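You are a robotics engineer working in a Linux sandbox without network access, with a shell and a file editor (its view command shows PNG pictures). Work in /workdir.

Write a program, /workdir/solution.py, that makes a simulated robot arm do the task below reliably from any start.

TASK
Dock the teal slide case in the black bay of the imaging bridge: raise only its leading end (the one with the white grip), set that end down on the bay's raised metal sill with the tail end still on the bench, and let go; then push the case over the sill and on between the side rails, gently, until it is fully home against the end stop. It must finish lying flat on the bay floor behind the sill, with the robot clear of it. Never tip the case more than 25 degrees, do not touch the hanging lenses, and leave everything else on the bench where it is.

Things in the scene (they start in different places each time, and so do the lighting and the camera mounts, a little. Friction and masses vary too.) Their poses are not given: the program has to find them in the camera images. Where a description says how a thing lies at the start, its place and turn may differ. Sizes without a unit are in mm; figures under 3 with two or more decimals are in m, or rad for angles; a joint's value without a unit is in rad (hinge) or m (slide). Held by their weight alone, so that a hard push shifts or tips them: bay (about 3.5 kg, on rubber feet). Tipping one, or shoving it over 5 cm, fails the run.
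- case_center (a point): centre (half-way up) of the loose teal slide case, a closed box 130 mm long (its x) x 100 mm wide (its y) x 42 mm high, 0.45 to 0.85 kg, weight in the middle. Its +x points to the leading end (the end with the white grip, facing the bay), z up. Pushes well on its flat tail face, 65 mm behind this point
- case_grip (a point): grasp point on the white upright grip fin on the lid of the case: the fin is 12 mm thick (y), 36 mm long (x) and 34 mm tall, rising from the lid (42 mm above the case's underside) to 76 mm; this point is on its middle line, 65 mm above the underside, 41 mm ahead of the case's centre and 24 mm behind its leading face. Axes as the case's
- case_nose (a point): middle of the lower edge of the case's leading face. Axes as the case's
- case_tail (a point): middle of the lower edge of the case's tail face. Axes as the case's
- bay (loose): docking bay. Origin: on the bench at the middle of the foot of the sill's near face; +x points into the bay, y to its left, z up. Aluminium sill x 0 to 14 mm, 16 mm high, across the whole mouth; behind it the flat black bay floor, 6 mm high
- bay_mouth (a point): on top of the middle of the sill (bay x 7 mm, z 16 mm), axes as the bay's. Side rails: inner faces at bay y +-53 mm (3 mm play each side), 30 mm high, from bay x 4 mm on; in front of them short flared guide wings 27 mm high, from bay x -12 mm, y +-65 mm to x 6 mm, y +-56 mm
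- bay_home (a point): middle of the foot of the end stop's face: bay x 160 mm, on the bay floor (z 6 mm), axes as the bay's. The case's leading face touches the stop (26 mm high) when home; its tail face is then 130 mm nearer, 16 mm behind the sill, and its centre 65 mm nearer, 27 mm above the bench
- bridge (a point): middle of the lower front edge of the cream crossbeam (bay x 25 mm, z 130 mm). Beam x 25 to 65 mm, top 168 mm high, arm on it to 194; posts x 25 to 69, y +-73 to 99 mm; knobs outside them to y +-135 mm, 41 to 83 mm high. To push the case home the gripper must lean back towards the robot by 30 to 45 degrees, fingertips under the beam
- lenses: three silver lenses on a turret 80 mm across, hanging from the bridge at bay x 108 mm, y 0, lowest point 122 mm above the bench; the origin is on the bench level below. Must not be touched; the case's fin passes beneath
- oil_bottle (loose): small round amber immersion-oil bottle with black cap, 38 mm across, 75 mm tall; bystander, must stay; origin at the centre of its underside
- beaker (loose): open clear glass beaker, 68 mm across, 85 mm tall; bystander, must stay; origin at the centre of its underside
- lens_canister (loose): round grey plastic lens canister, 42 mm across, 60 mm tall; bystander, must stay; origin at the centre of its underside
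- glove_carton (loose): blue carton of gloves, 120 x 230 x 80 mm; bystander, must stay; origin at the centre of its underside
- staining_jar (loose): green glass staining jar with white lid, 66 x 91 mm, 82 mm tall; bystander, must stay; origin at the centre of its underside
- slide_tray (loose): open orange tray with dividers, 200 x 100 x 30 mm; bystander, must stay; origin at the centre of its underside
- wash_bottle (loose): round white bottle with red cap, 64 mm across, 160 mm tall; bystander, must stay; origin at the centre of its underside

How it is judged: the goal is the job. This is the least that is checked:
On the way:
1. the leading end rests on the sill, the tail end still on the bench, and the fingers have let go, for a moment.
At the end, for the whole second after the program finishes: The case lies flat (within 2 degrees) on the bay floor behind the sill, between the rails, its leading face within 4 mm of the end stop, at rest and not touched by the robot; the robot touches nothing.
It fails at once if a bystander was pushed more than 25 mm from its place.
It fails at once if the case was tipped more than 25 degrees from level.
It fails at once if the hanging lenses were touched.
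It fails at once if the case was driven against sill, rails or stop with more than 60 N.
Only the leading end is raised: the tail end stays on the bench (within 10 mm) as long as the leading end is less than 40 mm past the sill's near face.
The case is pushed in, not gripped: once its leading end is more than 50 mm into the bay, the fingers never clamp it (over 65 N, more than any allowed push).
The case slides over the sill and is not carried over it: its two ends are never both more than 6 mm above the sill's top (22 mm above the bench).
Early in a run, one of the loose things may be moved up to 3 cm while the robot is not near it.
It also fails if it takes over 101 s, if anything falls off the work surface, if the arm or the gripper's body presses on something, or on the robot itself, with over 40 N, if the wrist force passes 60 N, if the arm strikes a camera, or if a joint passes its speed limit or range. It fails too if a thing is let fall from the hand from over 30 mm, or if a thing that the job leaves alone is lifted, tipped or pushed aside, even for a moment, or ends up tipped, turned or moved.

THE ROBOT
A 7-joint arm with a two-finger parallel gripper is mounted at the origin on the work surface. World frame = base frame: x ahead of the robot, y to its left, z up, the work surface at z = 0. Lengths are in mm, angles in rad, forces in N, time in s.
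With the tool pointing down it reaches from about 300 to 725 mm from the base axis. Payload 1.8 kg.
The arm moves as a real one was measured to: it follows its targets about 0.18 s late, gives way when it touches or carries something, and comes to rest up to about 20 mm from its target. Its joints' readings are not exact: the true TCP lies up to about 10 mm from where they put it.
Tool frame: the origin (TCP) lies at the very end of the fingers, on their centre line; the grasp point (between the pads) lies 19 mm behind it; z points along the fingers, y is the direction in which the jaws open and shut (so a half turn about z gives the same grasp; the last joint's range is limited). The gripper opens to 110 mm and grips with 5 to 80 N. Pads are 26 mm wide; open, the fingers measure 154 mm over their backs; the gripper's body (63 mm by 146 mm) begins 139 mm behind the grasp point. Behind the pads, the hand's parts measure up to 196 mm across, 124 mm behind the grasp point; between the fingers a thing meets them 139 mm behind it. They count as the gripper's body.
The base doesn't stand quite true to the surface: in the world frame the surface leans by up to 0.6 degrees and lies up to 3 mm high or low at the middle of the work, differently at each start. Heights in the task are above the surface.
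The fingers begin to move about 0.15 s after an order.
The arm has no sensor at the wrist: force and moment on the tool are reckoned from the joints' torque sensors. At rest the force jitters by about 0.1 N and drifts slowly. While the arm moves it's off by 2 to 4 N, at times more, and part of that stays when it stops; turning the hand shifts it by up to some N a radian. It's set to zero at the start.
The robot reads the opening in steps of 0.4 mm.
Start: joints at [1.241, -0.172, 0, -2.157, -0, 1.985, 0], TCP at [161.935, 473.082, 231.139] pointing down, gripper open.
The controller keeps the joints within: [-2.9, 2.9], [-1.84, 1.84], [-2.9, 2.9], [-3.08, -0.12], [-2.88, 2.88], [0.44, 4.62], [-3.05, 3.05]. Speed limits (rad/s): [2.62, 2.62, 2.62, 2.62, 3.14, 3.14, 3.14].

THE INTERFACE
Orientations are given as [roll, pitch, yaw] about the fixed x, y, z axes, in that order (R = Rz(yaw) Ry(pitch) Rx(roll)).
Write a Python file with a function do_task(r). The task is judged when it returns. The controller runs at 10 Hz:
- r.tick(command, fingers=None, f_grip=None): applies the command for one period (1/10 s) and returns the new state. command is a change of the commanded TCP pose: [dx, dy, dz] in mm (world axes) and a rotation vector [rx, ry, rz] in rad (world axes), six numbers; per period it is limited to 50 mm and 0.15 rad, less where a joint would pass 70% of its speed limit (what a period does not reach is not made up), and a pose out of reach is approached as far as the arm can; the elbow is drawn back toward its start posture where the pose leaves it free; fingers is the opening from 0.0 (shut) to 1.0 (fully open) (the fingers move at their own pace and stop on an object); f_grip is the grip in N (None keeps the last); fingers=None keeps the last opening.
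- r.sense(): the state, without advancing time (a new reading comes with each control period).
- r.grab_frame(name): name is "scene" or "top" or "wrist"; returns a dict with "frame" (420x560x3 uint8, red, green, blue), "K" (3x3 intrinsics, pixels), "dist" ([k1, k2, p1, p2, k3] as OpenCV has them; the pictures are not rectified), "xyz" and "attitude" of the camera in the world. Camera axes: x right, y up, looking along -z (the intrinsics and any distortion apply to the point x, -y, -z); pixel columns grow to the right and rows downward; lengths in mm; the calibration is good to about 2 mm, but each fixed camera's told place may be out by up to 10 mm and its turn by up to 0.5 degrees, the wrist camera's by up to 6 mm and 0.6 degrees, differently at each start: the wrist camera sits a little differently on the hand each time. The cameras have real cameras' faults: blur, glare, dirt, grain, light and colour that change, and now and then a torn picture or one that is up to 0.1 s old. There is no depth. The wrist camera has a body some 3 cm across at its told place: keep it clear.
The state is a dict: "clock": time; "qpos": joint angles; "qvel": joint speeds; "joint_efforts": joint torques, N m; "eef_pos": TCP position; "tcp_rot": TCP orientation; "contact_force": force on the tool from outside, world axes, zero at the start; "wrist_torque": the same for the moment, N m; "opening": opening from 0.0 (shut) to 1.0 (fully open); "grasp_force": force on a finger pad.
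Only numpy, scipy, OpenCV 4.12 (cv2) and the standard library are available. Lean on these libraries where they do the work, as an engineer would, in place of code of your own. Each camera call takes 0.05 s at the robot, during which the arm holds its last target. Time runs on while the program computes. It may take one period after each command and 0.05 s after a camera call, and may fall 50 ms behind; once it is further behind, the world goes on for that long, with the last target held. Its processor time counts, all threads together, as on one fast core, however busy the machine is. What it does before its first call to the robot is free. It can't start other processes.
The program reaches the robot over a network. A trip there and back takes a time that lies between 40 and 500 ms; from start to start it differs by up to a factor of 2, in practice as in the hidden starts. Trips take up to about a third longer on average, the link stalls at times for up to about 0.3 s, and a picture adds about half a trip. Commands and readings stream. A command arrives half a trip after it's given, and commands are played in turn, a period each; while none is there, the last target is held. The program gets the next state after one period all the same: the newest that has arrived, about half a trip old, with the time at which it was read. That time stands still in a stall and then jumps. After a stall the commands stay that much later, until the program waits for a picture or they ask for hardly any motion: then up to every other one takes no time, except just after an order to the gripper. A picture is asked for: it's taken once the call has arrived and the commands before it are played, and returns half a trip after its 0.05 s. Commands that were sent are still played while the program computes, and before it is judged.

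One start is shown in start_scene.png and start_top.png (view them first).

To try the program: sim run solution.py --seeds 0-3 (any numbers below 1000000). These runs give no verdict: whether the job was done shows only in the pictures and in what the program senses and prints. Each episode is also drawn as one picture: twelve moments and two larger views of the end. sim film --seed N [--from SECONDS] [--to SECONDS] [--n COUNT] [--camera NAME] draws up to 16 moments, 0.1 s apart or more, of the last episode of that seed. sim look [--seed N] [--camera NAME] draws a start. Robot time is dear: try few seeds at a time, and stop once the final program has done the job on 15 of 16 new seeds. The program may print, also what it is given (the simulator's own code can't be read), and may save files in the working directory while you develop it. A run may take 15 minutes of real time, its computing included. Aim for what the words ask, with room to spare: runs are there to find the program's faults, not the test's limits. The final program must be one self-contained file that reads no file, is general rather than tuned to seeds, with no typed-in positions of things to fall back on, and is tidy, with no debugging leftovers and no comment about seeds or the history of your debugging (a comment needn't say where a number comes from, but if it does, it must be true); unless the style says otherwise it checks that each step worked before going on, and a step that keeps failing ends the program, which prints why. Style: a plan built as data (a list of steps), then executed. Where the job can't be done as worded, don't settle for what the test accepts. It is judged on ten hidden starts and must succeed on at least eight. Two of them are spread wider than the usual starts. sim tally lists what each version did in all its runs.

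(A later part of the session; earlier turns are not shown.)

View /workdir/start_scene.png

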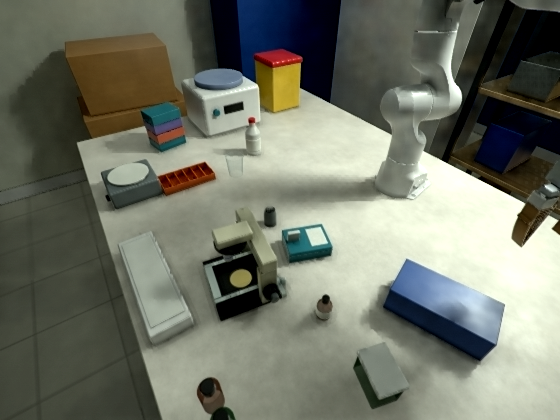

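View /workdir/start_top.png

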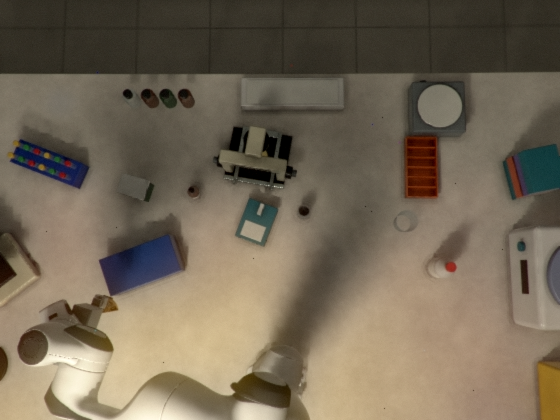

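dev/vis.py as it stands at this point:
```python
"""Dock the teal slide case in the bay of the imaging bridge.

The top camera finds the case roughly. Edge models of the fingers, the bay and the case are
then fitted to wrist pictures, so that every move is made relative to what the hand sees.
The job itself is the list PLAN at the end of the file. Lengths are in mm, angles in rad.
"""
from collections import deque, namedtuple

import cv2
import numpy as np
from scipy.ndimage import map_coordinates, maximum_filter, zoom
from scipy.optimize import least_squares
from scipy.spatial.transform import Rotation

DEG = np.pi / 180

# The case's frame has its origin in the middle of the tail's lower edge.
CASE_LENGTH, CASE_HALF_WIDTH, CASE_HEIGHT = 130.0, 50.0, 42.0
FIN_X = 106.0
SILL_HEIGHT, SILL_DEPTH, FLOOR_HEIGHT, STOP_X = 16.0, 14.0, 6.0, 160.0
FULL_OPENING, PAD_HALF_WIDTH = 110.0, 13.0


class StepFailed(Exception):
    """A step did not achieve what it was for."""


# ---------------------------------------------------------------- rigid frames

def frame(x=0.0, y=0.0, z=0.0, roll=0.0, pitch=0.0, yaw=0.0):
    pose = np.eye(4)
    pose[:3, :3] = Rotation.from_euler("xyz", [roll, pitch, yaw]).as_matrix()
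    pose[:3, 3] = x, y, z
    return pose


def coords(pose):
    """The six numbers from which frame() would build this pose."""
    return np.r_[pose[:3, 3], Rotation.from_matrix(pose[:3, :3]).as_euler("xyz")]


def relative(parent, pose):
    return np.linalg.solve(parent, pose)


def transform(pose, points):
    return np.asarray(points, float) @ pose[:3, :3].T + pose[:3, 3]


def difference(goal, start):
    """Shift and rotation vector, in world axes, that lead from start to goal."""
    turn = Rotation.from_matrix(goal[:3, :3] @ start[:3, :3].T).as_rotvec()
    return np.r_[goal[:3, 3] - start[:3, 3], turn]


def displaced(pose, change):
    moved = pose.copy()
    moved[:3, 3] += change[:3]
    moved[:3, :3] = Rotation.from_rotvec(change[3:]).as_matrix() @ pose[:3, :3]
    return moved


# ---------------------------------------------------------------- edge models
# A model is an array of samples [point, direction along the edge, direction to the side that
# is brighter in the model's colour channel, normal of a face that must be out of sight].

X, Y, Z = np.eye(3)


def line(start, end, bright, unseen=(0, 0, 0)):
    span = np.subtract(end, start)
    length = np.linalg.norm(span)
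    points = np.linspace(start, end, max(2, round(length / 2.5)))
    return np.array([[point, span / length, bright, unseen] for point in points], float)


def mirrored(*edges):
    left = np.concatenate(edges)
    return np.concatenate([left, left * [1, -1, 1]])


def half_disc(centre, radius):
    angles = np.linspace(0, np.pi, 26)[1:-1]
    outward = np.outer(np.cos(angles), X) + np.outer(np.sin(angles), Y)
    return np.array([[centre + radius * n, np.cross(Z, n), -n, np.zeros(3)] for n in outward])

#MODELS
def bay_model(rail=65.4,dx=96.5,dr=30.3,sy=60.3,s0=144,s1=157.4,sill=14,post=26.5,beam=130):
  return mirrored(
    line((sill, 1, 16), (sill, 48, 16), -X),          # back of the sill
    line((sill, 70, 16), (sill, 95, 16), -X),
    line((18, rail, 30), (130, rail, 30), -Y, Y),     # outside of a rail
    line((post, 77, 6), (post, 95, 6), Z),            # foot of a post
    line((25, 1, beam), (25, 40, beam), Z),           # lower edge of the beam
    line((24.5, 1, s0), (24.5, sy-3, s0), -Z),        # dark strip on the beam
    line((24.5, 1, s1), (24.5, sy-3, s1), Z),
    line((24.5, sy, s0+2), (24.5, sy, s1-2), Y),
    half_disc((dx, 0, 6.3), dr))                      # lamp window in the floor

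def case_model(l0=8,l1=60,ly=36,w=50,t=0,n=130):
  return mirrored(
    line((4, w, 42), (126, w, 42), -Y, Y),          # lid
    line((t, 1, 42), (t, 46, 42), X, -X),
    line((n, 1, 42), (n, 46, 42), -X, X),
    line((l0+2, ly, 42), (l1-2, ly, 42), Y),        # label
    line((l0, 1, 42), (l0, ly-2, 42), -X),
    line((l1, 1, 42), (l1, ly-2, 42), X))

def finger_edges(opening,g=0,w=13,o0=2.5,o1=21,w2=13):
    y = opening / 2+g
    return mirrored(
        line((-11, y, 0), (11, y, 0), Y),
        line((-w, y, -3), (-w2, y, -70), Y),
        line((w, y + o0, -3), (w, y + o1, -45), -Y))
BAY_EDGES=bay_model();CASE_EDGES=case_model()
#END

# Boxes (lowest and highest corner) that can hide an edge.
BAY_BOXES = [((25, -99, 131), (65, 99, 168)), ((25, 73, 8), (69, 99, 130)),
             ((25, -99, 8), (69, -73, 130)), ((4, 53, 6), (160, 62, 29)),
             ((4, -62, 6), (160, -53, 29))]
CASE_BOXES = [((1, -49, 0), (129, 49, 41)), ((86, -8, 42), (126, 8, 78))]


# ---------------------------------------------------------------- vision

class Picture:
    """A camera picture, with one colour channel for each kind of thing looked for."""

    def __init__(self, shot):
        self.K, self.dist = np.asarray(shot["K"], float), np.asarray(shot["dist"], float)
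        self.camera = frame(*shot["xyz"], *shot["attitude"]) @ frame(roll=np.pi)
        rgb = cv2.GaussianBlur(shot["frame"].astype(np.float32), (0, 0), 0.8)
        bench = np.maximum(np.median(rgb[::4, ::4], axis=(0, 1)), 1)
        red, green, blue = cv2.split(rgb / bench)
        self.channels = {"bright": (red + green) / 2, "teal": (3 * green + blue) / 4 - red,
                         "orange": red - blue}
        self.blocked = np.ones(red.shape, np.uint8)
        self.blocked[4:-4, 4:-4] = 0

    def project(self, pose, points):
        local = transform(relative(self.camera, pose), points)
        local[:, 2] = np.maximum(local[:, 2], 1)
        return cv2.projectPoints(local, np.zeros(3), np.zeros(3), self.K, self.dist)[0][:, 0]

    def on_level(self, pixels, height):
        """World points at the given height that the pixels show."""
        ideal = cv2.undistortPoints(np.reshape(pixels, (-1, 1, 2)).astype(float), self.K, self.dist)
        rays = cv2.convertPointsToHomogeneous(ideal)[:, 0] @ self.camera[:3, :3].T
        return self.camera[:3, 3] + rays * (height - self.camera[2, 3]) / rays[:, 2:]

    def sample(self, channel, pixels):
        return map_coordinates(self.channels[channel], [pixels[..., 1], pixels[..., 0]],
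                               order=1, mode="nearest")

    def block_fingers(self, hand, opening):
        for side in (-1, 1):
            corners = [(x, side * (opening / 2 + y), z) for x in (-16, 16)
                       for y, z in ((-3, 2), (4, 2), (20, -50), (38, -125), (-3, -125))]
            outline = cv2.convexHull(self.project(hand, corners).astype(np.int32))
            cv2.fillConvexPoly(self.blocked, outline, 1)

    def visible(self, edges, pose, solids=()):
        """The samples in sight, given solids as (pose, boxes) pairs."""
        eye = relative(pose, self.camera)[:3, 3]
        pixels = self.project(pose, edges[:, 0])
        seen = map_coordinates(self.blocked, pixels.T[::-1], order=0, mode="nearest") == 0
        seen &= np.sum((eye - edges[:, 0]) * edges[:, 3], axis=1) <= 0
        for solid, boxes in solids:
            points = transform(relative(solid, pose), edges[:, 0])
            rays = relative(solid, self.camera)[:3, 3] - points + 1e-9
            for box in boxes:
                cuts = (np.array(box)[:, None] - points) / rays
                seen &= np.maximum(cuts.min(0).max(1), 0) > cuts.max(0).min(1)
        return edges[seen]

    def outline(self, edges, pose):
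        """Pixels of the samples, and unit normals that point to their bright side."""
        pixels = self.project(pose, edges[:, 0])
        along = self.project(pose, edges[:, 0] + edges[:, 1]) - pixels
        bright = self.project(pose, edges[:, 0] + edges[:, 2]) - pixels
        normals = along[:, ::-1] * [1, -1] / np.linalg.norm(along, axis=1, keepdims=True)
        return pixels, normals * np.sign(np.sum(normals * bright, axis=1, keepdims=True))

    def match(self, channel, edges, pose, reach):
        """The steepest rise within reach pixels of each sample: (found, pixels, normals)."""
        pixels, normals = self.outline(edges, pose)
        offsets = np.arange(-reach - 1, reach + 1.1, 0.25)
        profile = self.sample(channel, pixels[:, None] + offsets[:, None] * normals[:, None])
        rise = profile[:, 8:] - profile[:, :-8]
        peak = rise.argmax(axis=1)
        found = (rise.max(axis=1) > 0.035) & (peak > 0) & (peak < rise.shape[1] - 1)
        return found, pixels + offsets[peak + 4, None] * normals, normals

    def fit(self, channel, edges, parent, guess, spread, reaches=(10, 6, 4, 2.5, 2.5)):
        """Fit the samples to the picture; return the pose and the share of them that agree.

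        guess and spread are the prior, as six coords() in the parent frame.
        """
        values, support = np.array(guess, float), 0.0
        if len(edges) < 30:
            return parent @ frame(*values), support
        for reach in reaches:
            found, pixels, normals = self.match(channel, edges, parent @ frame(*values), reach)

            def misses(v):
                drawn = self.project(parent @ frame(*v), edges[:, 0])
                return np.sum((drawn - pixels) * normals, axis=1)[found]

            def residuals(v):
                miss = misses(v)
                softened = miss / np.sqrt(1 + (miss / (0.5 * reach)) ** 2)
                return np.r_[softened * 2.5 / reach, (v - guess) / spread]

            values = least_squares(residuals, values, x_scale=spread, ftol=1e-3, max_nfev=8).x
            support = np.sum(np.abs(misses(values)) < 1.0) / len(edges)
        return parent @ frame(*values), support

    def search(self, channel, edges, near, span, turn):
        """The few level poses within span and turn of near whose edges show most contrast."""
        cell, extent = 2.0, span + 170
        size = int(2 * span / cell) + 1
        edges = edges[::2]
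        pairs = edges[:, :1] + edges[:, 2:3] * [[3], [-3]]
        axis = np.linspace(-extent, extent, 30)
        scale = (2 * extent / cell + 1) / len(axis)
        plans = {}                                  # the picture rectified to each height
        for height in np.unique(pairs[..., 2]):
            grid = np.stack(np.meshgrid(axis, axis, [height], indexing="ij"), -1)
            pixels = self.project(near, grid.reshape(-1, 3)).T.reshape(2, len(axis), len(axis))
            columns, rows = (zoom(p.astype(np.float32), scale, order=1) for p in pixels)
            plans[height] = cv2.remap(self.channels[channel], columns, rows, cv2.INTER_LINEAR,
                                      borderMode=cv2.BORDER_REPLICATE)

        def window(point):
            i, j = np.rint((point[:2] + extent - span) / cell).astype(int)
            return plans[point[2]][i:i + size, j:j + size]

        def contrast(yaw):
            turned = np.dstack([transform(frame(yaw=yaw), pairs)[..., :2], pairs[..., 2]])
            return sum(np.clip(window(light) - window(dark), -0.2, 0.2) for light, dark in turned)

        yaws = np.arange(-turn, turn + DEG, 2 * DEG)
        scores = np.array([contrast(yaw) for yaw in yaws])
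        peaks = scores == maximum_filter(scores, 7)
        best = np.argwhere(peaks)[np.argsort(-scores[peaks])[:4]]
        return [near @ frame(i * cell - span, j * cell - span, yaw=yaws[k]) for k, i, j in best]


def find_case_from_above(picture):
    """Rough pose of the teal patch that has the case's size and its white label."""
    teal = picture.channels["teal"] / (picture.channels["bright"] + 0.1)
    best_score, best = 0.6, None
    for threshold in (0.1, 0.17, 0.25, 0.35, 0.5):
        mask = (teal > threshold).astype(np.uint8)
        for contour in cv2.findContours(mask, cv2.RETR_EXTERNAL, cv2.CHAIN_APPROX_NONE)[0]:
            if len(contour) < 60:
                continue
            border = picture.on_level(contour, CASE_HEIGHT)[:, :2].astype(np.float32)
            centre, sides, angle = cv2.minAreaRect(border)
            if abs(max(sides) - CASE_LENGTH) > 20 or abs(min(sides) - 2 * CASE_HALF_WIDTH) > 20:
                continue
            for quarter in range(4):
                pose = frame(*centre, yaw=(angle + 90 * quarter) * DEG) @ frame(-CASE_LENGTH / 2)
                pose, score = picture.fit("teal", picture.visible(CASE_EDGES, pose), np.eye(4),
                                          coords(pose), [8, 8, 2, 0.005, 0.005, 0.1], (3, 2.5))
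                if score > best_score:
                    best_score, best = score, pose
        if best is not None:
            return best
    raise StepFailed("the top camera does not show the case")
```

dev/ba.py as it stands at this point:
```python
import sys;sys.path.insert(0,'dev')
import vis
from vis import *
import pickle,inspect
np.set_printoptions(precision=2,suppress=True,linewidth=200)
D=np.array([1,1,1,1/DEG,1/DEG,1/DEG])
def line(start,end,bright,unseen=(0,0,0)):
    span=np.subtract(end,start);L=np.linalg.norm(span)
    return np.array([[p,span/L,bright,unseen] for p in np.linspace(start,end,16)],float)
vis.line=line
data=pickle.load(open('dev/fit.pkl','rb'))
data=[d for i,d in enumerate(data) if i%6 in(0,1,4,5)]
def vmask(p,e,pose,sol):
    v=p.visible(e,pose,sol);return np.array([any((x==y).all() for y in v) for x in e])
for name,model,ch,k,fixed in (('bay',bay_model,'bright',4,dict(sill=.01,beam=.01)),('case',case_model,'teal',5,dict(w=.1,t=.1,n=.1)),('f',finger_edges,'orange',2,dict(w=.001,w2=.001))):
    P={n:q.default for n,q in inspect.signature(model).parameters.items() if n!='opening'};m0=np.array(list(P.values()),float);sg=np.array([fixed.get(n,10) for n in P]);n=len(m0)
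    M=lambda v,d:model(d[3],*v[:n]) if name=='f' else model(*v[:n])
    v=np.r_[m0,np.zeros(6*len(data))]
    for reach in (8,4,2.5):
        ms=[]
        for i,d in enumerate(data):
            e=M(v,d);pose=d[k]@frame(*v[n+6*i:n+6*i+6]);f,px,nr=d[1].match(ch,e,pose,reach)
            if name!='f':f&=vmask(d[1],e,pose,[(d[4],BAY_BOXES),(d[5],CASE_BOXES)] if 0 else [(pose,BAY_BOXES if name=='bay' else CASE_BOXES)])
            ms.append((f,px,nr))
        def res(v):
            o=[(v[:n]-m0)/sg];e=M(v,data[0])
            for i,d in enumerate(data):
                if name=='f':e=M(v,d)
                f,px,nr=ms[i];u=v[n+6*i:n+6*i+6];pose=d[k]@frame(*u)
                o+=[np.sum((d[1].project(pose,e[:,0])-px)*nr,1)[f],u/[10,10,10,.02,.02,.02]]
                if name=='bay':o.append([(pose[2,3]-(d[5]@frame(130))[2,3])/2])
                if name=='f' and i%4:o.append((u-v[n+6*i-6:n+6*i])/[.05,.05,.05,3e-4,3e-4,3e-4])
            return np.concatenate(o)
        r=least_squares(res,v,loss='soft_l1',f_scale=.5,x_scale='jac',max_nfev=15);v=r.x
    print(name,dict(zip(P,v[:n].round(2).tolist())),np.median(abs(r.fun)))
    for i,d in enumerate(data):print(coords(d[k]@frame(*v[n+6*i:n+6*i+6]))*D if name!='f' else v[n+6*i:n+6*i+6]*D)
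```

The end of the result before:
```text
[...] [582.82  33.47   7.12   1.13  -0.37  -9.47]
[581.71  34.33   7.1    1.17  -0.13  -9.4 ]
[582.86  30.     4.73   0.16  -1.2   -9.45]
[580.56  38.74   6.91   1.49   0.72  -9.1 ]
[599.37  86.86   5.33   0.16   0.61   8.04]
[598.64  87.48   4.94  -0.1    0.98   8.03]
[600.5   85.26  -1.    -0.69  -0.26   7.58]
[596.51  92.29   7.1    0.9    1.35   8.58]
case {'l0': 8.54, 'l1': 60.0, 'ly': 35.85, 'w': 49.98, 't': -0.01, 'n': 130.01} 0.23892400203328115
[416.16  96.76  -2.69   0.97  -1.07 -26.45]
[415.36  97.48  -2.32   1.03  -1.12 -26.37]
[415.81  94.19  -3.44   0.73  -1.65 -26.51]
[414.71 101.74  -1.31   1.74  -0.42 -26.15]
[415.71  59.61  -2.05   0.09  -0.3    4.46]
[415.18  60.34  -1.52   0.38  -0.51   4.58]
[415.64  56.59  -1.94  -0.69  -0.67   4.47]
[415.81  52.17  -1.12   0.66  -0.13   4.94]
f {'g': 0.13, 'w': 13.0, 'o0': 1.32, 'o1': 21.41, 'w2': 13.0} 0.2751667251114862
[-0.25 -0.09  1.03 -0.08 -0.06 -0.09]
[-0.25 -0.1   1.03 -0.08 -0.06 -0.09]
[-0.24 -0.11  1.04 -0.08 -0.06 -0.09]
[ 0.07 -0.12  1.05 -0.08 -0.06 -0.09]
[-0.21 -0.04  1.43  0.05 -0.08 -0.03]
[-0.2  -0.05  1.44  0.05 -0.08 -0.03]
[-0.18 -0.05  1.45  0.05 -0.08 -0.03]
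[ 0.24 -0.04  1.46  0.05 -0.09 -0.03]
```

```bash
cd /workdir; export OMP_NUM_THREADS=1; cat > dev/t2.py <<'E'
import sys;sys.path.insert(0,'dev')
from vis import *
import pickle
np.set_printoptions(precision=2,suppress=True,linewidth=200)
d=pickle.load(open('dev/fit.pkl','rb'))[5];p=d[1]
def res(v):
    B=frame(*v[:6]);sy,s0,s1,ry,sw,a,b,c,e=v[6:]
    P=[(24.5,sy,s1),(24.5,-sy,s1),(24.5,-sy,s0),(24.5,sy,s0),(25,a,130),(25,b,130),(25.5,98.5,130),(25.5,-98.5,130),(25.5,98.5,6),(25.5,-98.5,6),(14,sw,16),(14,-sw,16),(14,53,16),(14,-53,16),(4,ry,30),(4,-ry,30),(c,53,30),(e,-53,30)]
    U=np.array([(766,100),(1383,207),(1355,246),(767,143),(850,185),(1180,240),(604,147),(1497,300),(668,407),(1280,510),(653,429),(1281,541),(806,456),(1143,513),(753,457),(1186,532),(843,184),(1181,240)])/3-1/3
    return (p.project(B,P)-U).ravel()
r=least_squares(res,np.r_[coords(d[4]),60,140,155,65,100,40,-40,100,100],x_scale='jac');print(r.x[:3],r.x[3:6]/DEG,r.x[6:],r.fun)
B=frame(*r.x[:6]);p.camera=relative(B,p.camera)
print(p.on_level(np.array([(910,270),(1089,278),(998,352)])/3-1/3,6))
E
python3 dev/t2.py
```

```text
[582.45  37.95   4.41] [ 1.35  0.31 -9.05] [ 61.54 139.97 152.23  64.71  98.77  43.83 -28.12 103.24 103.87] [-0.31  0.4   0.2  -0.27 -0.25 -0.58  0.01  0.34 -0.12  0.75 -0.21  1.19 -0.51 -0.65  1.83 -0.63  0.13  1.05 -2.44  1.79  0.92 -0.4   1.06 -1.21 -1.83 -1.16 -1.47 -0.49  0.71 -0.39  0.68 -0.19  2.68
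  0.55 -1.45 -0.14]
[[ 92.2   29.87   6.  ]
 [101.1  -30.61   6.  ]
 [ 66.74  -3.67   6.  ]]
```

```bash
cd /workdir; export OMP_NUM_THREADS=1; python3 - <<'E'
s=open('dev/vis.py').read()
s=s.replace('rail=65.4,dx=96.5,dr=30.3,sy=60.3,s0=144,s1=157.4,sill=14,post=26.5,beam=130','rail=65,dx=97,dr=30,sy=62,s0=140,s1=152,sill=14,post=25.5,beam=130,sx=24.5,ri=53').replace('(24.5,','(sx,').replace('g=0,w=13,o0=2.5,o1=21','g=0,w=13,o0=1.4,o1=21.4')
s=s.replace("(25, 40, beam), Z)","(25, 40, beam), Z, STEEP)").replace("s0), -Z)","s0), -Z, STEEP)").replace("s1), Z)","s1), Z, STEEP)").replace("s1-2), Y)","s1-2), Y, STEEP)")
s=s.replace("    line((post, 77","    line((18, ri, 30), (130, ri, 30), Y),\n    line((post, 77")
s=s.replace("X, Y, Z = np.eye(3)\n","X, Y, Z = np.eye(3)\nSTEEP = X + 0.25 * Z                                # rules out grazing views of the beam's face\n")
s=s.replace("peak = rise.argmax(axis=1)","peak = (rise * np.exp(-0.5 * (offsets[4:-4] / max(reach, 8)) ** 2)).argmax(axis=1)")
open('dev/vis.py','w').write(s)
E
sed -i 's/for reach in (8,4,2.5)/for reach in (4,2.5,2)/; s/dict(sill=.01,beam=.01)/dict(sill=.01,beam=.5,sx=.3)/' dev/ba.py;  python3 dev/t1.py | grep -v hand; python3 dev/ba.py
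```

View /workdir/dev/a.png

```text
dev/p1_294221.pkl [418.83  98.09  -0.83  -0.02   0.06 -25.63] 0.06775052600000003
  search [415.3   95.35  -0.83  -0.02   0.06 -25.63] [583.64  30.11  -1.01  -0.     0.06  -9.63]
     bay [582.78  33.07   4.61   1.01  -0.21  -9.56] 0.94 256 case [-175.76   35.3    -6.97   -0.02   -0.22  -16.99] 1.0 260 0.65
     bay [581.83  34.06   5.23   1.18  -0.06  -9.41] 0.72 296 case [-175.42   35.56   -7.71   -0.03   -0.32  -17.06] 1.0 256 0.17
     bay [581.73  31.98   5.25   1.19  -0.12  -9.43] 0.95 102 case [-176.84   35.53  -10.11    0.04   -0.32  -17.55] 1.0 175 0.15
     bay [582.43  31.45   4.72   1.14  -0.13  -9.41] 0.96 90 case [-175.69   36.1    -7.89    0.03   -0.61  -17.27] 1.0 164 0.14
     bay [582.12  30.35   5.8    1.02  -0.21  -9.39] 0.99 92 case [-175.46   36.18   -8.48   -0.09   -0.47  -17.24] 0.99 184 0.14
     bay [580.57  38.96   6.31   1.06   0.46  -9.45] 0.91 376 case [-174.9    34.39   -7.5     0.05    0.09  -16.77] 0.91 70 0.13
dev/p1_296907.pkl [399.2   76.68  -1.23  -0.01   0.1    5.  ] 0.06957404699999992
  search [414.54  61.96  -1.25  -0.02   0.09   3.  ] [603.55  85.88  -1.57  -0.01   0.1    7.  ]
     bay [599.17  86.75   4.73  -0.02   0.54   7.89] 0.84 300 case [-186.21   -1.51   -7.98    0.03   -0.12   -3.51] 0.99 260 0.75
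     bay [597.99  87.46   5.68   0.08   1.     8.06] 0.94 193 case [-185.72   -1.21   -9.47    0.04   -0.28   -3.57] 0.99 239 0.14
     bay [598.29  85.05   4.28  -0.29   0.62   7.91] 0.98 114 case [-186.38   -1.22   -7.98    0.04   -0.43   -3.51] 1.0 210 0.14
     bay [599.08  84.1    3.81  -0.92   0.47   7.87] 0.84 208 case [-186.55   -0.72   -7.64    0.17   -0.37   -3.5 ] 1.0 224 0.15
     bay [598.62  82.88   5.12  -0.87   0.25   7.46] 0.81 36 case [-185.51   -2.17   -7.39    0.04   -0.19   -3.04] 1.0 219 0.13
     bay [596.12  92.56   7.06   0.5    0.92   8.24] 0.9 388 case [-184.76   -2.     -8.06   -0.04    0.11   -3.47] 0.87 87 0.17
dev/p1_305139.pkl [424.11  76.11  -1.02  -0.02   0.08  -1.35] 0.07078699500000019
bay {'rail': 66.19, 'dx': 98.36, 'dr': 30.8, 'sy': 60.84, 's0': 146.6, 's1': 159.86, 'sill': 14.0, 'post': 26.89, 'beam': 132.22, 'sx': 23.07, 'ri': 54.15} 0.21807645299755135
[583.8   32.52  -0.85   0.7   -0.41  -9.63]
[583.16  33.29  -0.91   0.71  -0.38  -9.62]
[583.22  29.98  -0.5    0.73  -0.44  -9.4 ]
[583.91  37.97  -1.25   1.27  -0.4   -9.3 ]
[600.82  86.92  -2.05   0.05   0.23   7.91]
[599.91  87.59  -0.34   0.27   0.98   8.06]
[600.28  83.91  -1.39  -0.97   0.69   7.57]
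[600.43  92.75  -1.16   0.75   0.01   8.41]
case {'l0': 8.54, 'l1': 59.93, 'ly': 35.85, 'w': 50.01, 't': 0.0, 'n': 130.0} 0.23375988237470832
[415.55  96.97  -2.48   0.98  -0.64 -26.51]
[414.86  97.63  -2.1    0.99  -0.7  -26.4 ]
[415.43  94.4   -3.33   0.87  -1.34 -26.58]
[413.85 101.91   0.26   1.33   0.86 -26.23]
[414.94  59.69  -1.52   0.19   0.21   4.43]
[414.61  60.33  -1.03   0.33  -0.12   4.57]
[415.14  56.53  -1.52  -0.79  -0.32   4.46]
[413.56  64.08   1.57   0.2    1.06   4.74]
f {'g': 0.05, 'w': 13.0, 'o0': 1.22, 'o1': 21.4, 'w2': 13.0} 0.25141022223201237
[-0.2  -0.08  0.77 -0.07 -0.08 -0.04]
[-0.2  -0.09  0.77 -0.08 -0.08 -0.04]
[-0.18 -0.11  0.78 -0.08 -0.08 -0.04]
[ 0.17 -0.12  0.79 -0.08 -0.08 -0.04]
[-0.2  -0.07  0.98  0.05 -0.17 -0.03]
[-0.19 -0.07  0.99  0.05 -0.17 -0.03]
[-0.17 -0.07  1.    0.05 -0.17 -0.03]
[ 0.28 -0.07  1.    0.05 -0.17 -0.03]
```

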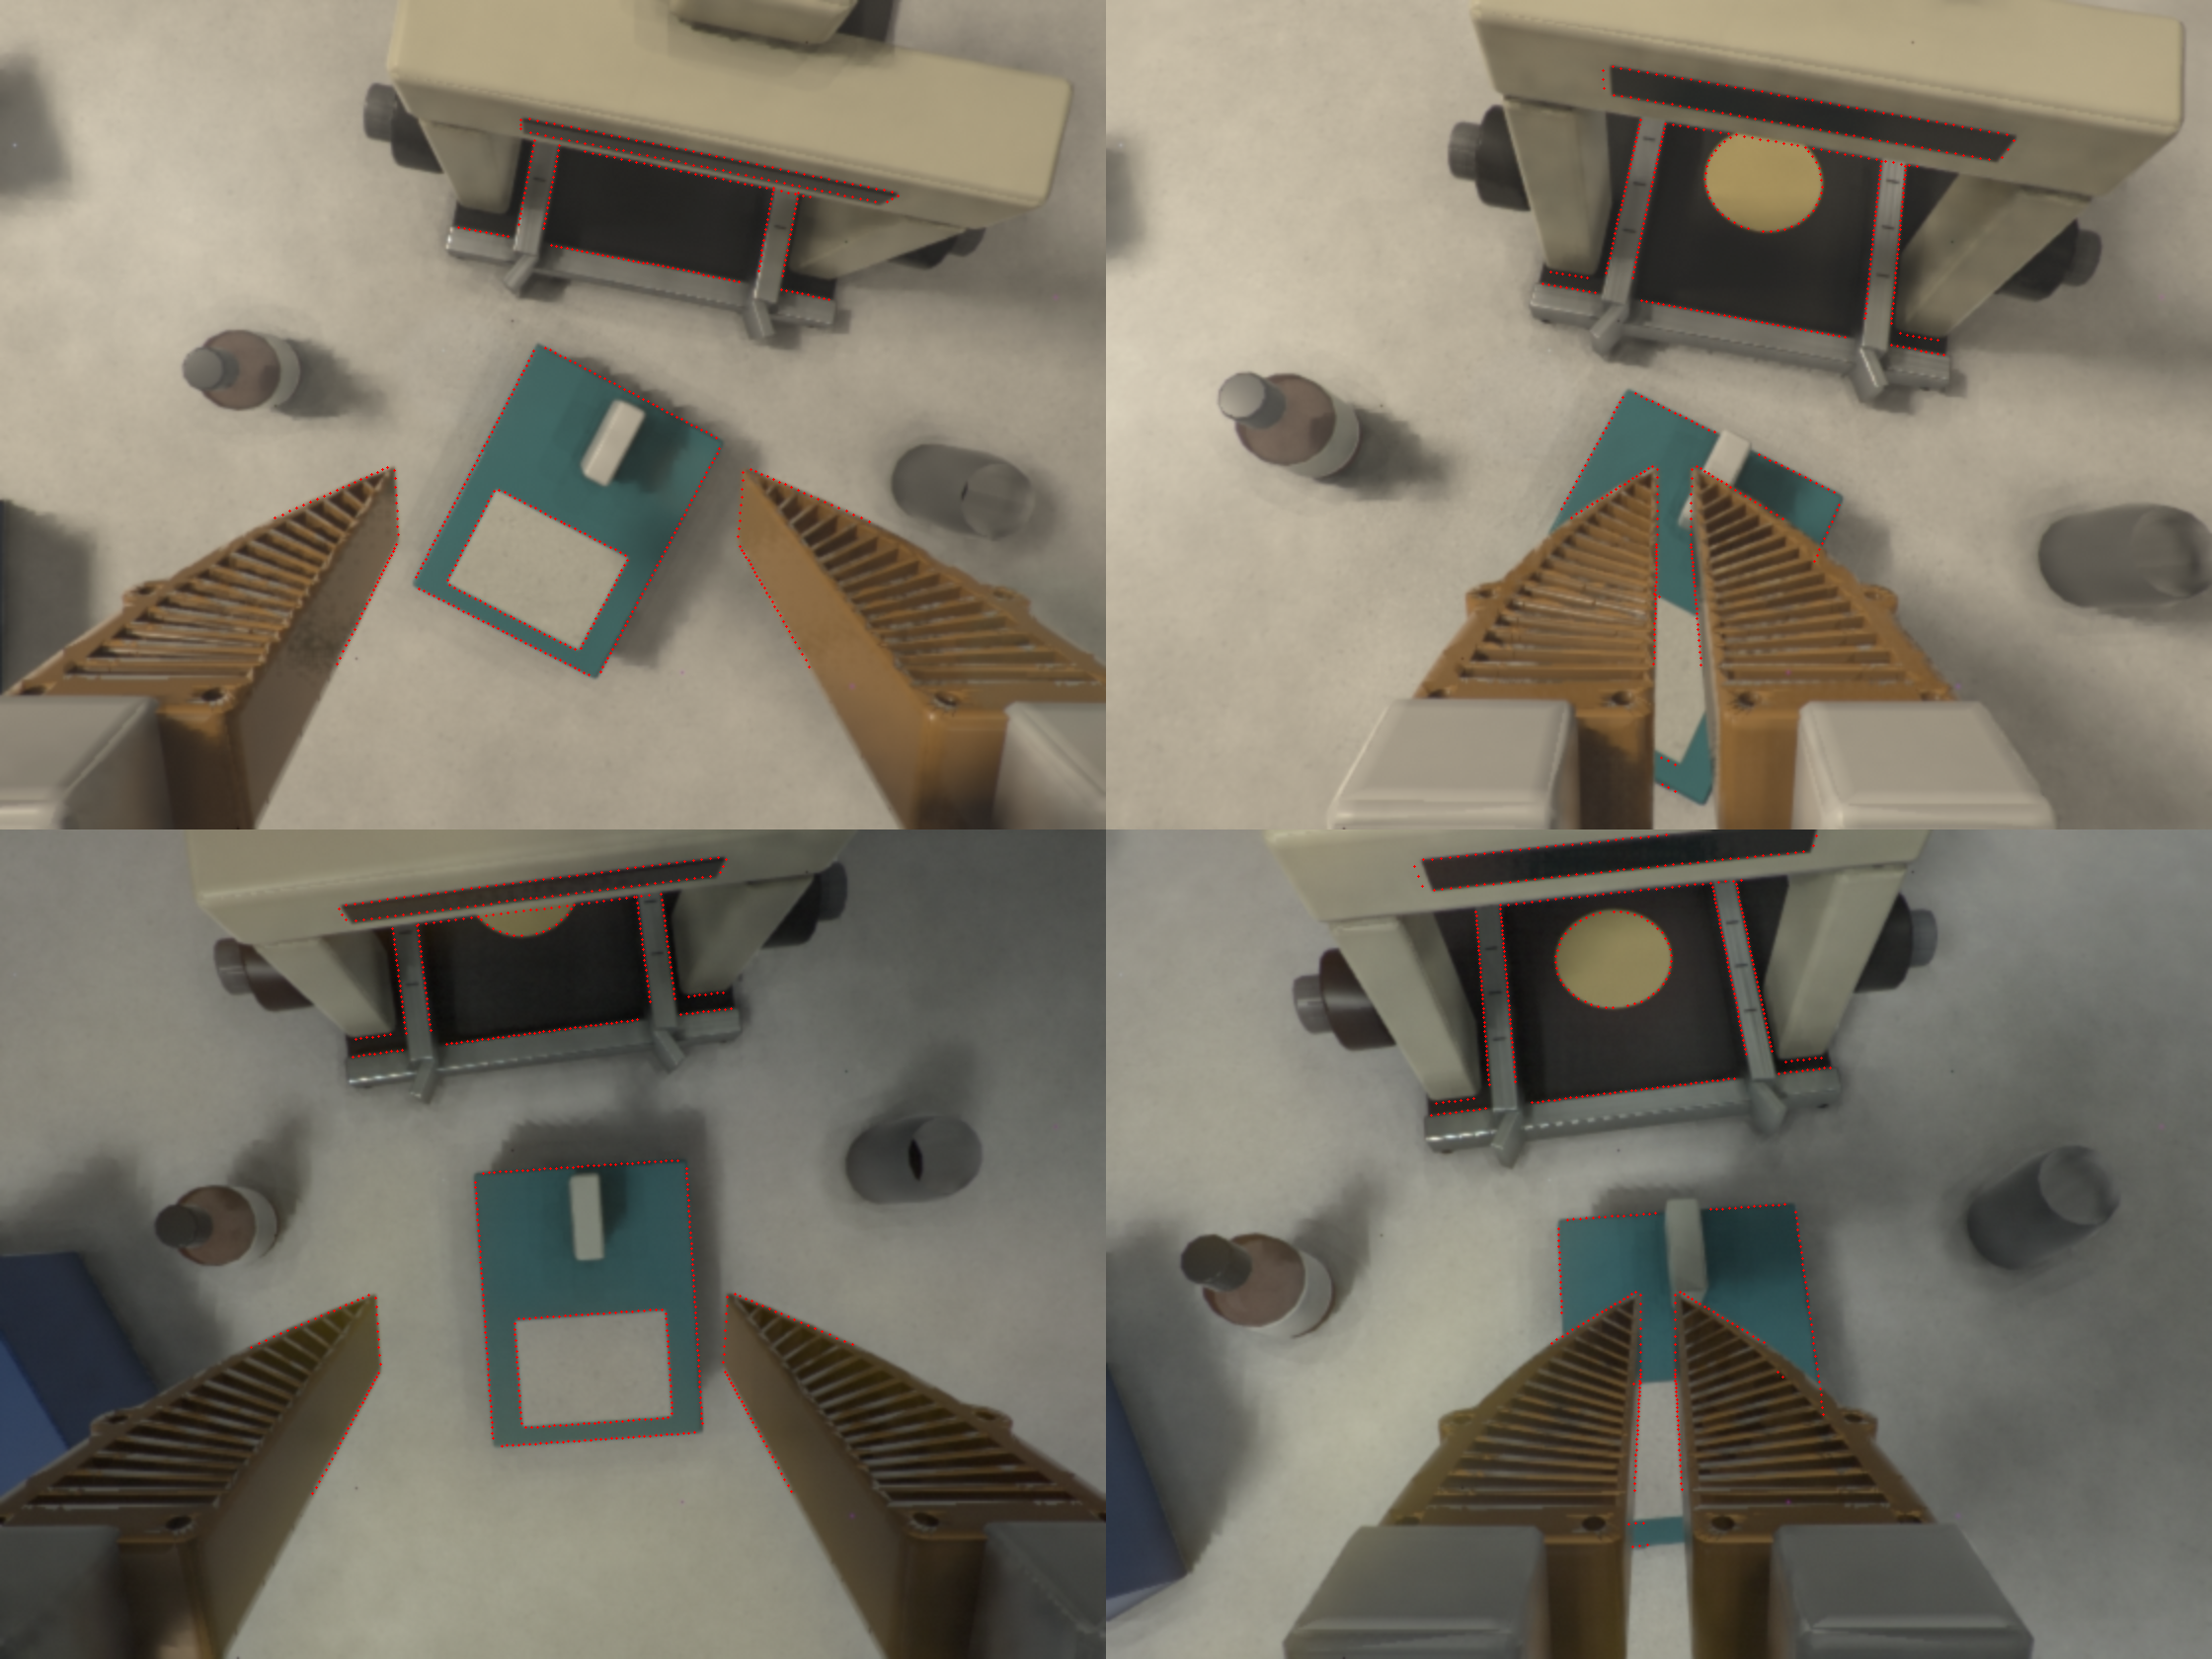

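```bash
cd /workdir; export OMP_NUM_THREADS=1; python3 - <<'E'
s=open('dev/vis.py').read()
s=s.replace('dx=97,dr=30,sy=62,s0=140,s1=152,sill=14,post=25.5,beam=130,sx=24.5','dx=96,dr=30,sy=60,s0=143,s1=156,sill=14,post=26,beam=130,sx=24.5')
s=s.replace('l0=8,l1=60,ly=36,w=50,t=0,n=130','l0=10,l1=60,ly=35,w=50,t=0,n=130,zs=36')
for a in ('(4, w, ','(126, w, ','(t, 1, ','(t, 46, ','(n, 1, ','(n, 46, '): s=s.replace(a+'42',a+'zs')
open('dev/vis.py','w').write(s)
s=open('dev/ba.py').read()
s=s.replace("dict(sill=.01,beam=.5,sx=.3)","dict(sill=.001,rail=.001,sx=.001)").replace("dict(w=.1,t=.1,n=.1)","dict(ly=.001,l1=.001)").replace("if name=='bay':o.append","if 0:o.append").replace("in(0,1,4,5)","in(0,1,3,4,5)").replace("i%4","i%5").replace("max_nfev=15","max_nfev=30")
open('dev/ba.py','w').write(s)
E
python3 dev/t1.py | grep -v hand; python3 dev/ba.py
```

```text
dev/p1_294221.pkl [418.26  98.53  -0.03   0.01   0.04 -25.39] 0.05975651100000001
  search [415.6   97.58  -0.03   0.01   0.04 -27.39] [582.84  33.44  -0.14   0.02   0.03  -9.39]
     bay [582.86  33.11   4.67   0.66  -0.82  -9.67] 0.86 252 case [-175.63   34.93    0.33   -0.09    0.19  -16.86] 1.0 173 0.6
     bay [582.02  34.07   5.09   0.82  -0.9   -9.56] 0.89 278 case [-175.34   35.1     0.07   -0.1     0.23  -16.88] 1.0 173 0.11
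     bay [581.96  31.8    4.6    0.82  -0.93  -9.45] 0.97 98 case [-173.67   36.25    2.17   -0.01    0.05  -17.26] 1.0 88 0.12
     bay [582.63  31.29   4.02   0.78  -0.94  -9.41] 0.99 86 case [-173.84   35.94    1.8    -0.      0.09  -17.39] 1.0 87 0.12
     bay [582.38  30.22   5.24   0.69  -1.01  -9.42] 0.99 93 case [-174.16   35.66    0.86   -0.05    0.03  -17.09] 1.0 118 0.11
     bay [581.27  38.81   5.05   1.33  -0.75  -9.32] 0.91 350 case [-174.95   34.79    1.36   -0.02   -0.01  -16.81] 0.93 43 0.12
dev/p1_296907.pkl [398.81  76.65  -0.37  -0.01   0.06   5.28] 0.0587345050000001
  search [414.41  60.01  -0.38  -0.01   0.06   3.28] [601.07  88.75  -0.59  -0.01   0.06   7.28]
     bay [599.21  86.74   4.79   0.04  -0.26   7.93] 0.89 280 case [-185.78   -1.28   -0.03   -0.03    0.09   -3.59] 1.0 222 0.59
     bay [598.03  87.5    5.98   0.25   0.85   8.06] 0.99 182 case [-185.75   -1.13   -3.52   -0.01    0.12   -3.45] 1.0 165 0.13
     bay [598.31  85.17   4.21   0.22   0.57   7.99] 1.0 111 case [-185.26   -0.84   -1.32   -0.07   -0.01   -3.56] 1.0 137 0.13
     bay [599.26  84.29   3.21  -0.52  -0.23   7.9 ] 0.73 201 case [-185.31   -0.98    0.56    0.1     0.13   -3.52] 0.99 137 0.11
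     bay [599.26  84.29   3.21  -0.52  -0.23   7.9 ] 0.0 29 case [-186.09   -2.18    0.32    0.03    0.2    -3.49] 1.0 154 0.06
     bay [597.29  92.56   5.2    0.75  -0.4    8.41] 0.9 377 case [-185.38   -8.99   -0.      0.      0.     -4.01] 0.0 26 0.1
dev/p1_305139.pkl [423.5   76.21  -0.2   -0.01   0.04  -1.1 ] 0.08372133200000009
bay {'rail': 65.0, 'dx': 96.3, 'dr': 30.17, 'sy': 59.76, 's0': 144.61, 's1': 158.08, 'sill': 14.0, 'post': 26.88, 'beam': 136.79, 'sx': 24.5, 'ri': 53.21} 0.23626877504377433
[582.85  33.22   4.98   0.68  -1.14  -9.63]
[582.3   33.97   4.13   0.71  -1.17  -9.58]
[582.62  31.27   4.07   0.68  -0.97  -9.45]
[582.5   30.18   4.53   0.51  -1.08  -9.45]
[581.84  38.65   3.66   1.28  -1.17  -9.3 ]
[599.55  86.81   3.81   0.02  -0.56   7.93]
[599.01  87.51   3.5    0.16  -0.71   8.08]
[599.45  84.41   2.49  -0.58  -0.4    7.84]
[599.23  83.54   2.95  -0.46  -0.23   7.66]
[597.96  92.68   3.59   0.76  -0.73   8.36]
case {'l0': 9.76, 'l1': 60.0, 'ly': 35.0, 'w': 49.21, 't': 0.44, 'n': 128.7, 'zs': 39.39} 0.14640939910421127
[416.92  96.8    5.15   0.73  -0.95 -26.54]
[416.27  97.61   4.86   0.99  -1.01 -26.48]
[417.8   95.05   4.28   1.07  -0.84 -26.73]
[417.14  93.75   4.08   0.86  -1.22 -26.62]
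[414.37 101.5    6.     1.68  -0.31 -26.11]
[416.42  60.18   6.19   0.21  -0.51   4.42]
[415.67  60.67   5.66   0.28  -0.47   4.55]
[416.67  57.75   4.68  -0.22  -0.21   4.4 ]
[416.49  56.53   5.24  -0.41  -0.5    4.42]
[415.28  55.05   6.33   0.76  -0.55   5.31]
f {'g': 0.06, 'w': 13.0, 'o0': 1.13, 'o1': 21.33, 'w2': 13.0} 0.24844886536053679
[-0.18 -0.07  0.82 -0.05 -0.02 -0.03]
[-0.18 -0.07  0.82 -0.05 -0.02 -0.03]
[-0.17 -0.08  0.83 -0.05 -0.02 -0.03]
[-0.15 -0.1   0.84 -0.06 -0.03 -0.03]
[ 0.26 -0.12  0.85 -0.06 -0.03 -0.03]
[-0.16 -0.05  0.88  0.03 -0.12 -0.02]
[-0.15 -0.05  0.88  0.03 -0.12 -0.02]
[-0.14 -0.04  0.89  0.03 -0.12 -0.02]
[-0.11 -0.04  0.9   0.03 -0.12 -0.02]
[ 0.35 -0.04  0.91  0.03 -0.13 -0.02]
```

```bash
cd /workdir; python3 - <<'E'
s=open('dev/vis.py').read()
s=s.replace("((1, -49, 0), (129, 49, 41))","((1, -49, 0), (129, 49, 39))")
open('dev/vis.py','w').write(s)
a=s.index('#MODELS');b=s.index('#END')+5
s=s[:a]+'''
def finger_edges(opening):
    y = opening / 2
    return mirrored(
        line((-11, y, 0), (11, y, 0), Y),                           # tip
        line((-PAD_HALF_WIDTH, y, -3), (-PAD_HALF_WIDTH, y, -70), Y),   # far edge of the pad
        line((PAD_HALF_WIDTH, y + 1.2, -3), (PAD_HALF_WIDTH, y + 21.3, -45), -Y))   # back


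BAY_EDGES = mirrored(
    line((14, 1, 16), (14, 48, 16), -X),                # back of the sill
    line((14, 70, 16), (14, 95, 16), -X),
    line((18, 65, 30), (130, 65, 30), -Y, Y),           # top of a rail
    line((18, 53.2, 30), (130, 53.2, 30), Y),
    line((26.7, 77, 6), (26.7, 95, 6), Z),              # foot of a post
    line((25, 1, 132), (25, 40, 132), Z, STEEP),        # lower edge of the beam
    line((24.5, 1, 143.5), (24.5, 57, 143.5), -Z, STEEP),   # dark strip on the beam
    line((24.5, 1, 157), (24.5, 57, 157), Z, STEEP),
    line((24.5, 60, 145), (24.5, 60, 155), Y, STEEP),
    half_disc((96, 0, 6), 30))                          # lamp window in the floor

CASE_EDGES = mirrored(
    line((4, 49.2, 39.5), (126, 49.2, 39.5), -Y, Y),    # rounded rim of the lid
    line((0.7, 1, 39.5), (0.7, 46, 39.5), X, -X),
    line((129, 1, 39.5), (129, 46, 39.5), -X, X),
    line((12, 35, 42), (58, 35, 42), Y),                # label
    line((10, 1, 42), (10, 33, 42), -X),
    line((60, 1, 42), (60, 33, 42), X))
'''+s[b:]
s=s.replace("((25, 73, 8)","((28, 73, 8)").replace("((25, -99, 8)","((28, -99, 8)")
s=s.replace('class StepFailed','Place = namedtuple("Place", "x y z roll pitch yaw")\n\n\nclass StepFailed').replace('13.0\n\n\nPlace','13.0\n\nPlace')
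s=s.replace('class Picture:','MIN_SUPPORT = 0.55                                  # share of a model\'s samples that must agree\n\n\nclass Picture:')
open('solution.py','w').write(s+open('dev/ctl.py').read())
E
cat > dev/hook.py <<'E'

import pickle
np.set_printoptions(precision=1,suppress=True,linewidth=220)
_D=np.array([1,1,1,1/DEG,1/DEG,1/DEG]);_L={'t':[],'p':[]};_S=[]
class _R:
    def __init__(s,r): s.r=r;s.job=None
    def sense(s): return s.r.sense()
    def tick(s,*a,**k):
        st=s.r.tick(*a,**k);j=s.job;_L['t'].append((s.step,st,j.arm.target,j.arm.offset.copy(),j.bay));return st
    def grab_frame(s,n):
        f=s.r.grab_frame(n);_L['p'].append(dict(f,name=n,s=s.r.sense(),step=s.step));return f
_rs,_dt,_lk,_fit=run_step,do_task,Job.look,Picture.fit
def _f(p,ch,e,*a):
    o=_fit(p,ch,e,*a);_S.append((round(float(o[1]),2),len(e)));_L['p'][-1].setdefault('fits',[]).append((ch,e,o[0],p.camera,a));return o
Picture.fit=_f
def _look(j,*a,**k):
    _S.clear()
    try:_lk(j,*a,**k)
    finally:
        _L['p'][-1].update(bay=j.bay,case=j.case,hand=j.hand)
        print('      bay',coords(j.bay)*_D,'tail',np.array(j.tail)*_D,'nose',np.array(j.nose[:3]),'tip',relative(j.bay,j.hand@frame(13))[:3,3],*_S)
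Job.look=_look
def run_step(j,st):
    j.robot.job=j;j.robot.step=st.name;_S.clear();ok=_rs(j,st);a=j.arm
    print('%.1f'%a.state['clock'],st.name,'F',a.force,'op %.1f'%a.opening,'q4 %.2f'%a.state['qpos'][3],*(_S if 'survey' in st.name else []));return ok
def do_task(r):
    try:_dt(_R(r))
    finally:
        n=int([p for p in _L['p'] if p['name']=='top'][0]['xyz'][0]*1000);print('log',n);pickle.dump(_L,open('dev/r_%d.pkl'%n,'wb'))
E
cat > dev/go.sh <<'E'
cd /workdir; cat solution.py dev/hook.py > dev/run.py; sim run dev/run.py --seeds $1
E
sh dev/go.sh 2
```

```text
seed 2: ran (47.68 s, 0.87 s of it while the program computed)
  peaks (forces smoothed over 0.04 s; joint_speed as a share of its limit): {'wrist_N': 3.95, 'joint_speed': 0.2}
  printed:
    0.0 spot the case from above F [0. 0. 0.] op 110.0 q4 -2.16
    5.5 move above the case F [-2.4 -0.7  1. ] op 110.0 q4 -2.75
    6.6 survey fingers, case and bay F [-1.9 -1.   0.3] op 110.0 q4 -2.75 (0.96, 110) (1.0, 251) (0.47, 251) (0.44, 251) (0.38, 221) (1.0, 290) (0.47, 268) (0.22, 223) (0.43, 322)
          bay [582.4  35.7   3.9   0.9  -0.9  -9.5] tail [-174.3   34.6    2.8   -0.8    0.1  -16.9] nose [-49.9  -3.2   2.4] tip [-56.3   4.  104.4] (1.0, 232) (1.0, 222)
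          bay [581.7  36.1   3.7   0.9  -1.   -9.5] tail [-174.3   34.3    2.6   -0.7    0.1  -16.8] nose [-49.8  -3.3   2.4] tip [-56.5   0.5  59.8] (1.0, 249) (1.0, 89)
    14.0 straddle the grip fin F [-2.4 -1.8  0. ] op 44.2 q4 -2.56
          bay [581.5  36.2   3.5   0.8  -0.9  -9.5] tail [-173.4   34.9    2.8   -0.7   -0.1  -15.8] nose [-48.4  -0.6   3.1] tip [-55.1   1.2  59.1] (1.0, 250) (0.92, 38)
    16.3 grip the fin F [-3.8 -0.5  1.6] op 10.2 q4 -2.56
    17.8 raise the leading end F [-1.9 -1.2  0.8] op 10.2 q4 -2.62
          bay [581.   38.7   2.8   1.3  -0.7  -9.3] tail [-139.9   -3.2   -4.    -0.4  -11.8   -0.5] nose [-12.7  -4.3  22.6] tip [-26.2  -4.2  77.2] (1.0, 272) (0.65, 37)
    23.4 bring it to the bay's mouth F [-2.1 -2.5 -2.4] op 10.2 q4 -2.67
          bay [581.   38.8   2.7   1.3  -0.7  -9.3] tail [-138.7   -1.2   -3.4   -0.7  -11.8   -0. ] nose [-11.5  -1.3  23.2] tip [-25.6  -1.1  78.3] (1.0, 272) (0.68, 37)
    line it up with the rails, try 1 of 7: the leading end is -1.3 mm and -0.0 degrees off the bay's axis, 23 mm high
          bay [581.   38.8   2.7   1.3  -0.7  -9.3] tail [-138.3   -0.    -2.8   -0.6  -11.8    0.2] nose [-11.1   0.4  23.8] tip [-25.3   0.5  78.8] (0.99, 268) (0.68, 37)
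    26.9 line it up with the rails F [-1.7 -3.9 -2.7] op 10.2 q4 -2.66
          bay [580.8  39.    2.8   1.4  -0.6  -9.3] tail [-113.3    2.    -2.9   -0.2  -12.3    0.2] nose [13.7  2.5 24.9] tip [-1.   2.4 79. ] (0.99, 194) (0.68, 37)
    29.7 move it over the sill F [-2.7 -1.1 -2.2] op 10.2 q4 -2.60
    31.2 set it down F [-4.1 -1.2  0. ] op 10.2 q4 -2.57
          bay [581.6  38.3   3.    1.4  -0.6  -9.3] tail [-104.2    3.9    1.6    0.1   -7.8   -0.6] nose [24.6  2.6 19.4] tip [13.7  6.5 77.9] (0.97, 74) (1.0, 32)
    33.3 let go F [-2.4 -0.7 -0.7] op 44.2 q4 -2.53
          bay [580.3  36.7   3.1   1.4  -0.8  -9.2] tail [-104.2    3.8    2.6    0.1   -9.2   -0.2] nose [24.2  3.3 23.4] tip [-124.5    1.8   25.5] (0.86, 43) (1.0, 214)
    move behind the tail, try 1 of 2: the leading end is at [24.  3. 23.] mm, not on the sill
          bay [580.   36.6   3.5   1.4  -1.   -9.1] tail [-104.     4.1    2.8    0.3   -9.    -0.3] nose [24.4  3.4 23.2] tip [-125.7   -0.5   24.7] (0.78, 41) (1.0, 212)
    move behind the tail, try 2 of 2: the leading end is at [24.  3. 23.] mm, not on the sill
    46.1 move behind the tail F [-2.3 -0.4  0.3] op 44.2 q4 -2.89
    Stopped: could not move behind the tail.
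    log 294221
seed 2 drawn, picture: /workdir/pics/film_6_2.png
1 run
```

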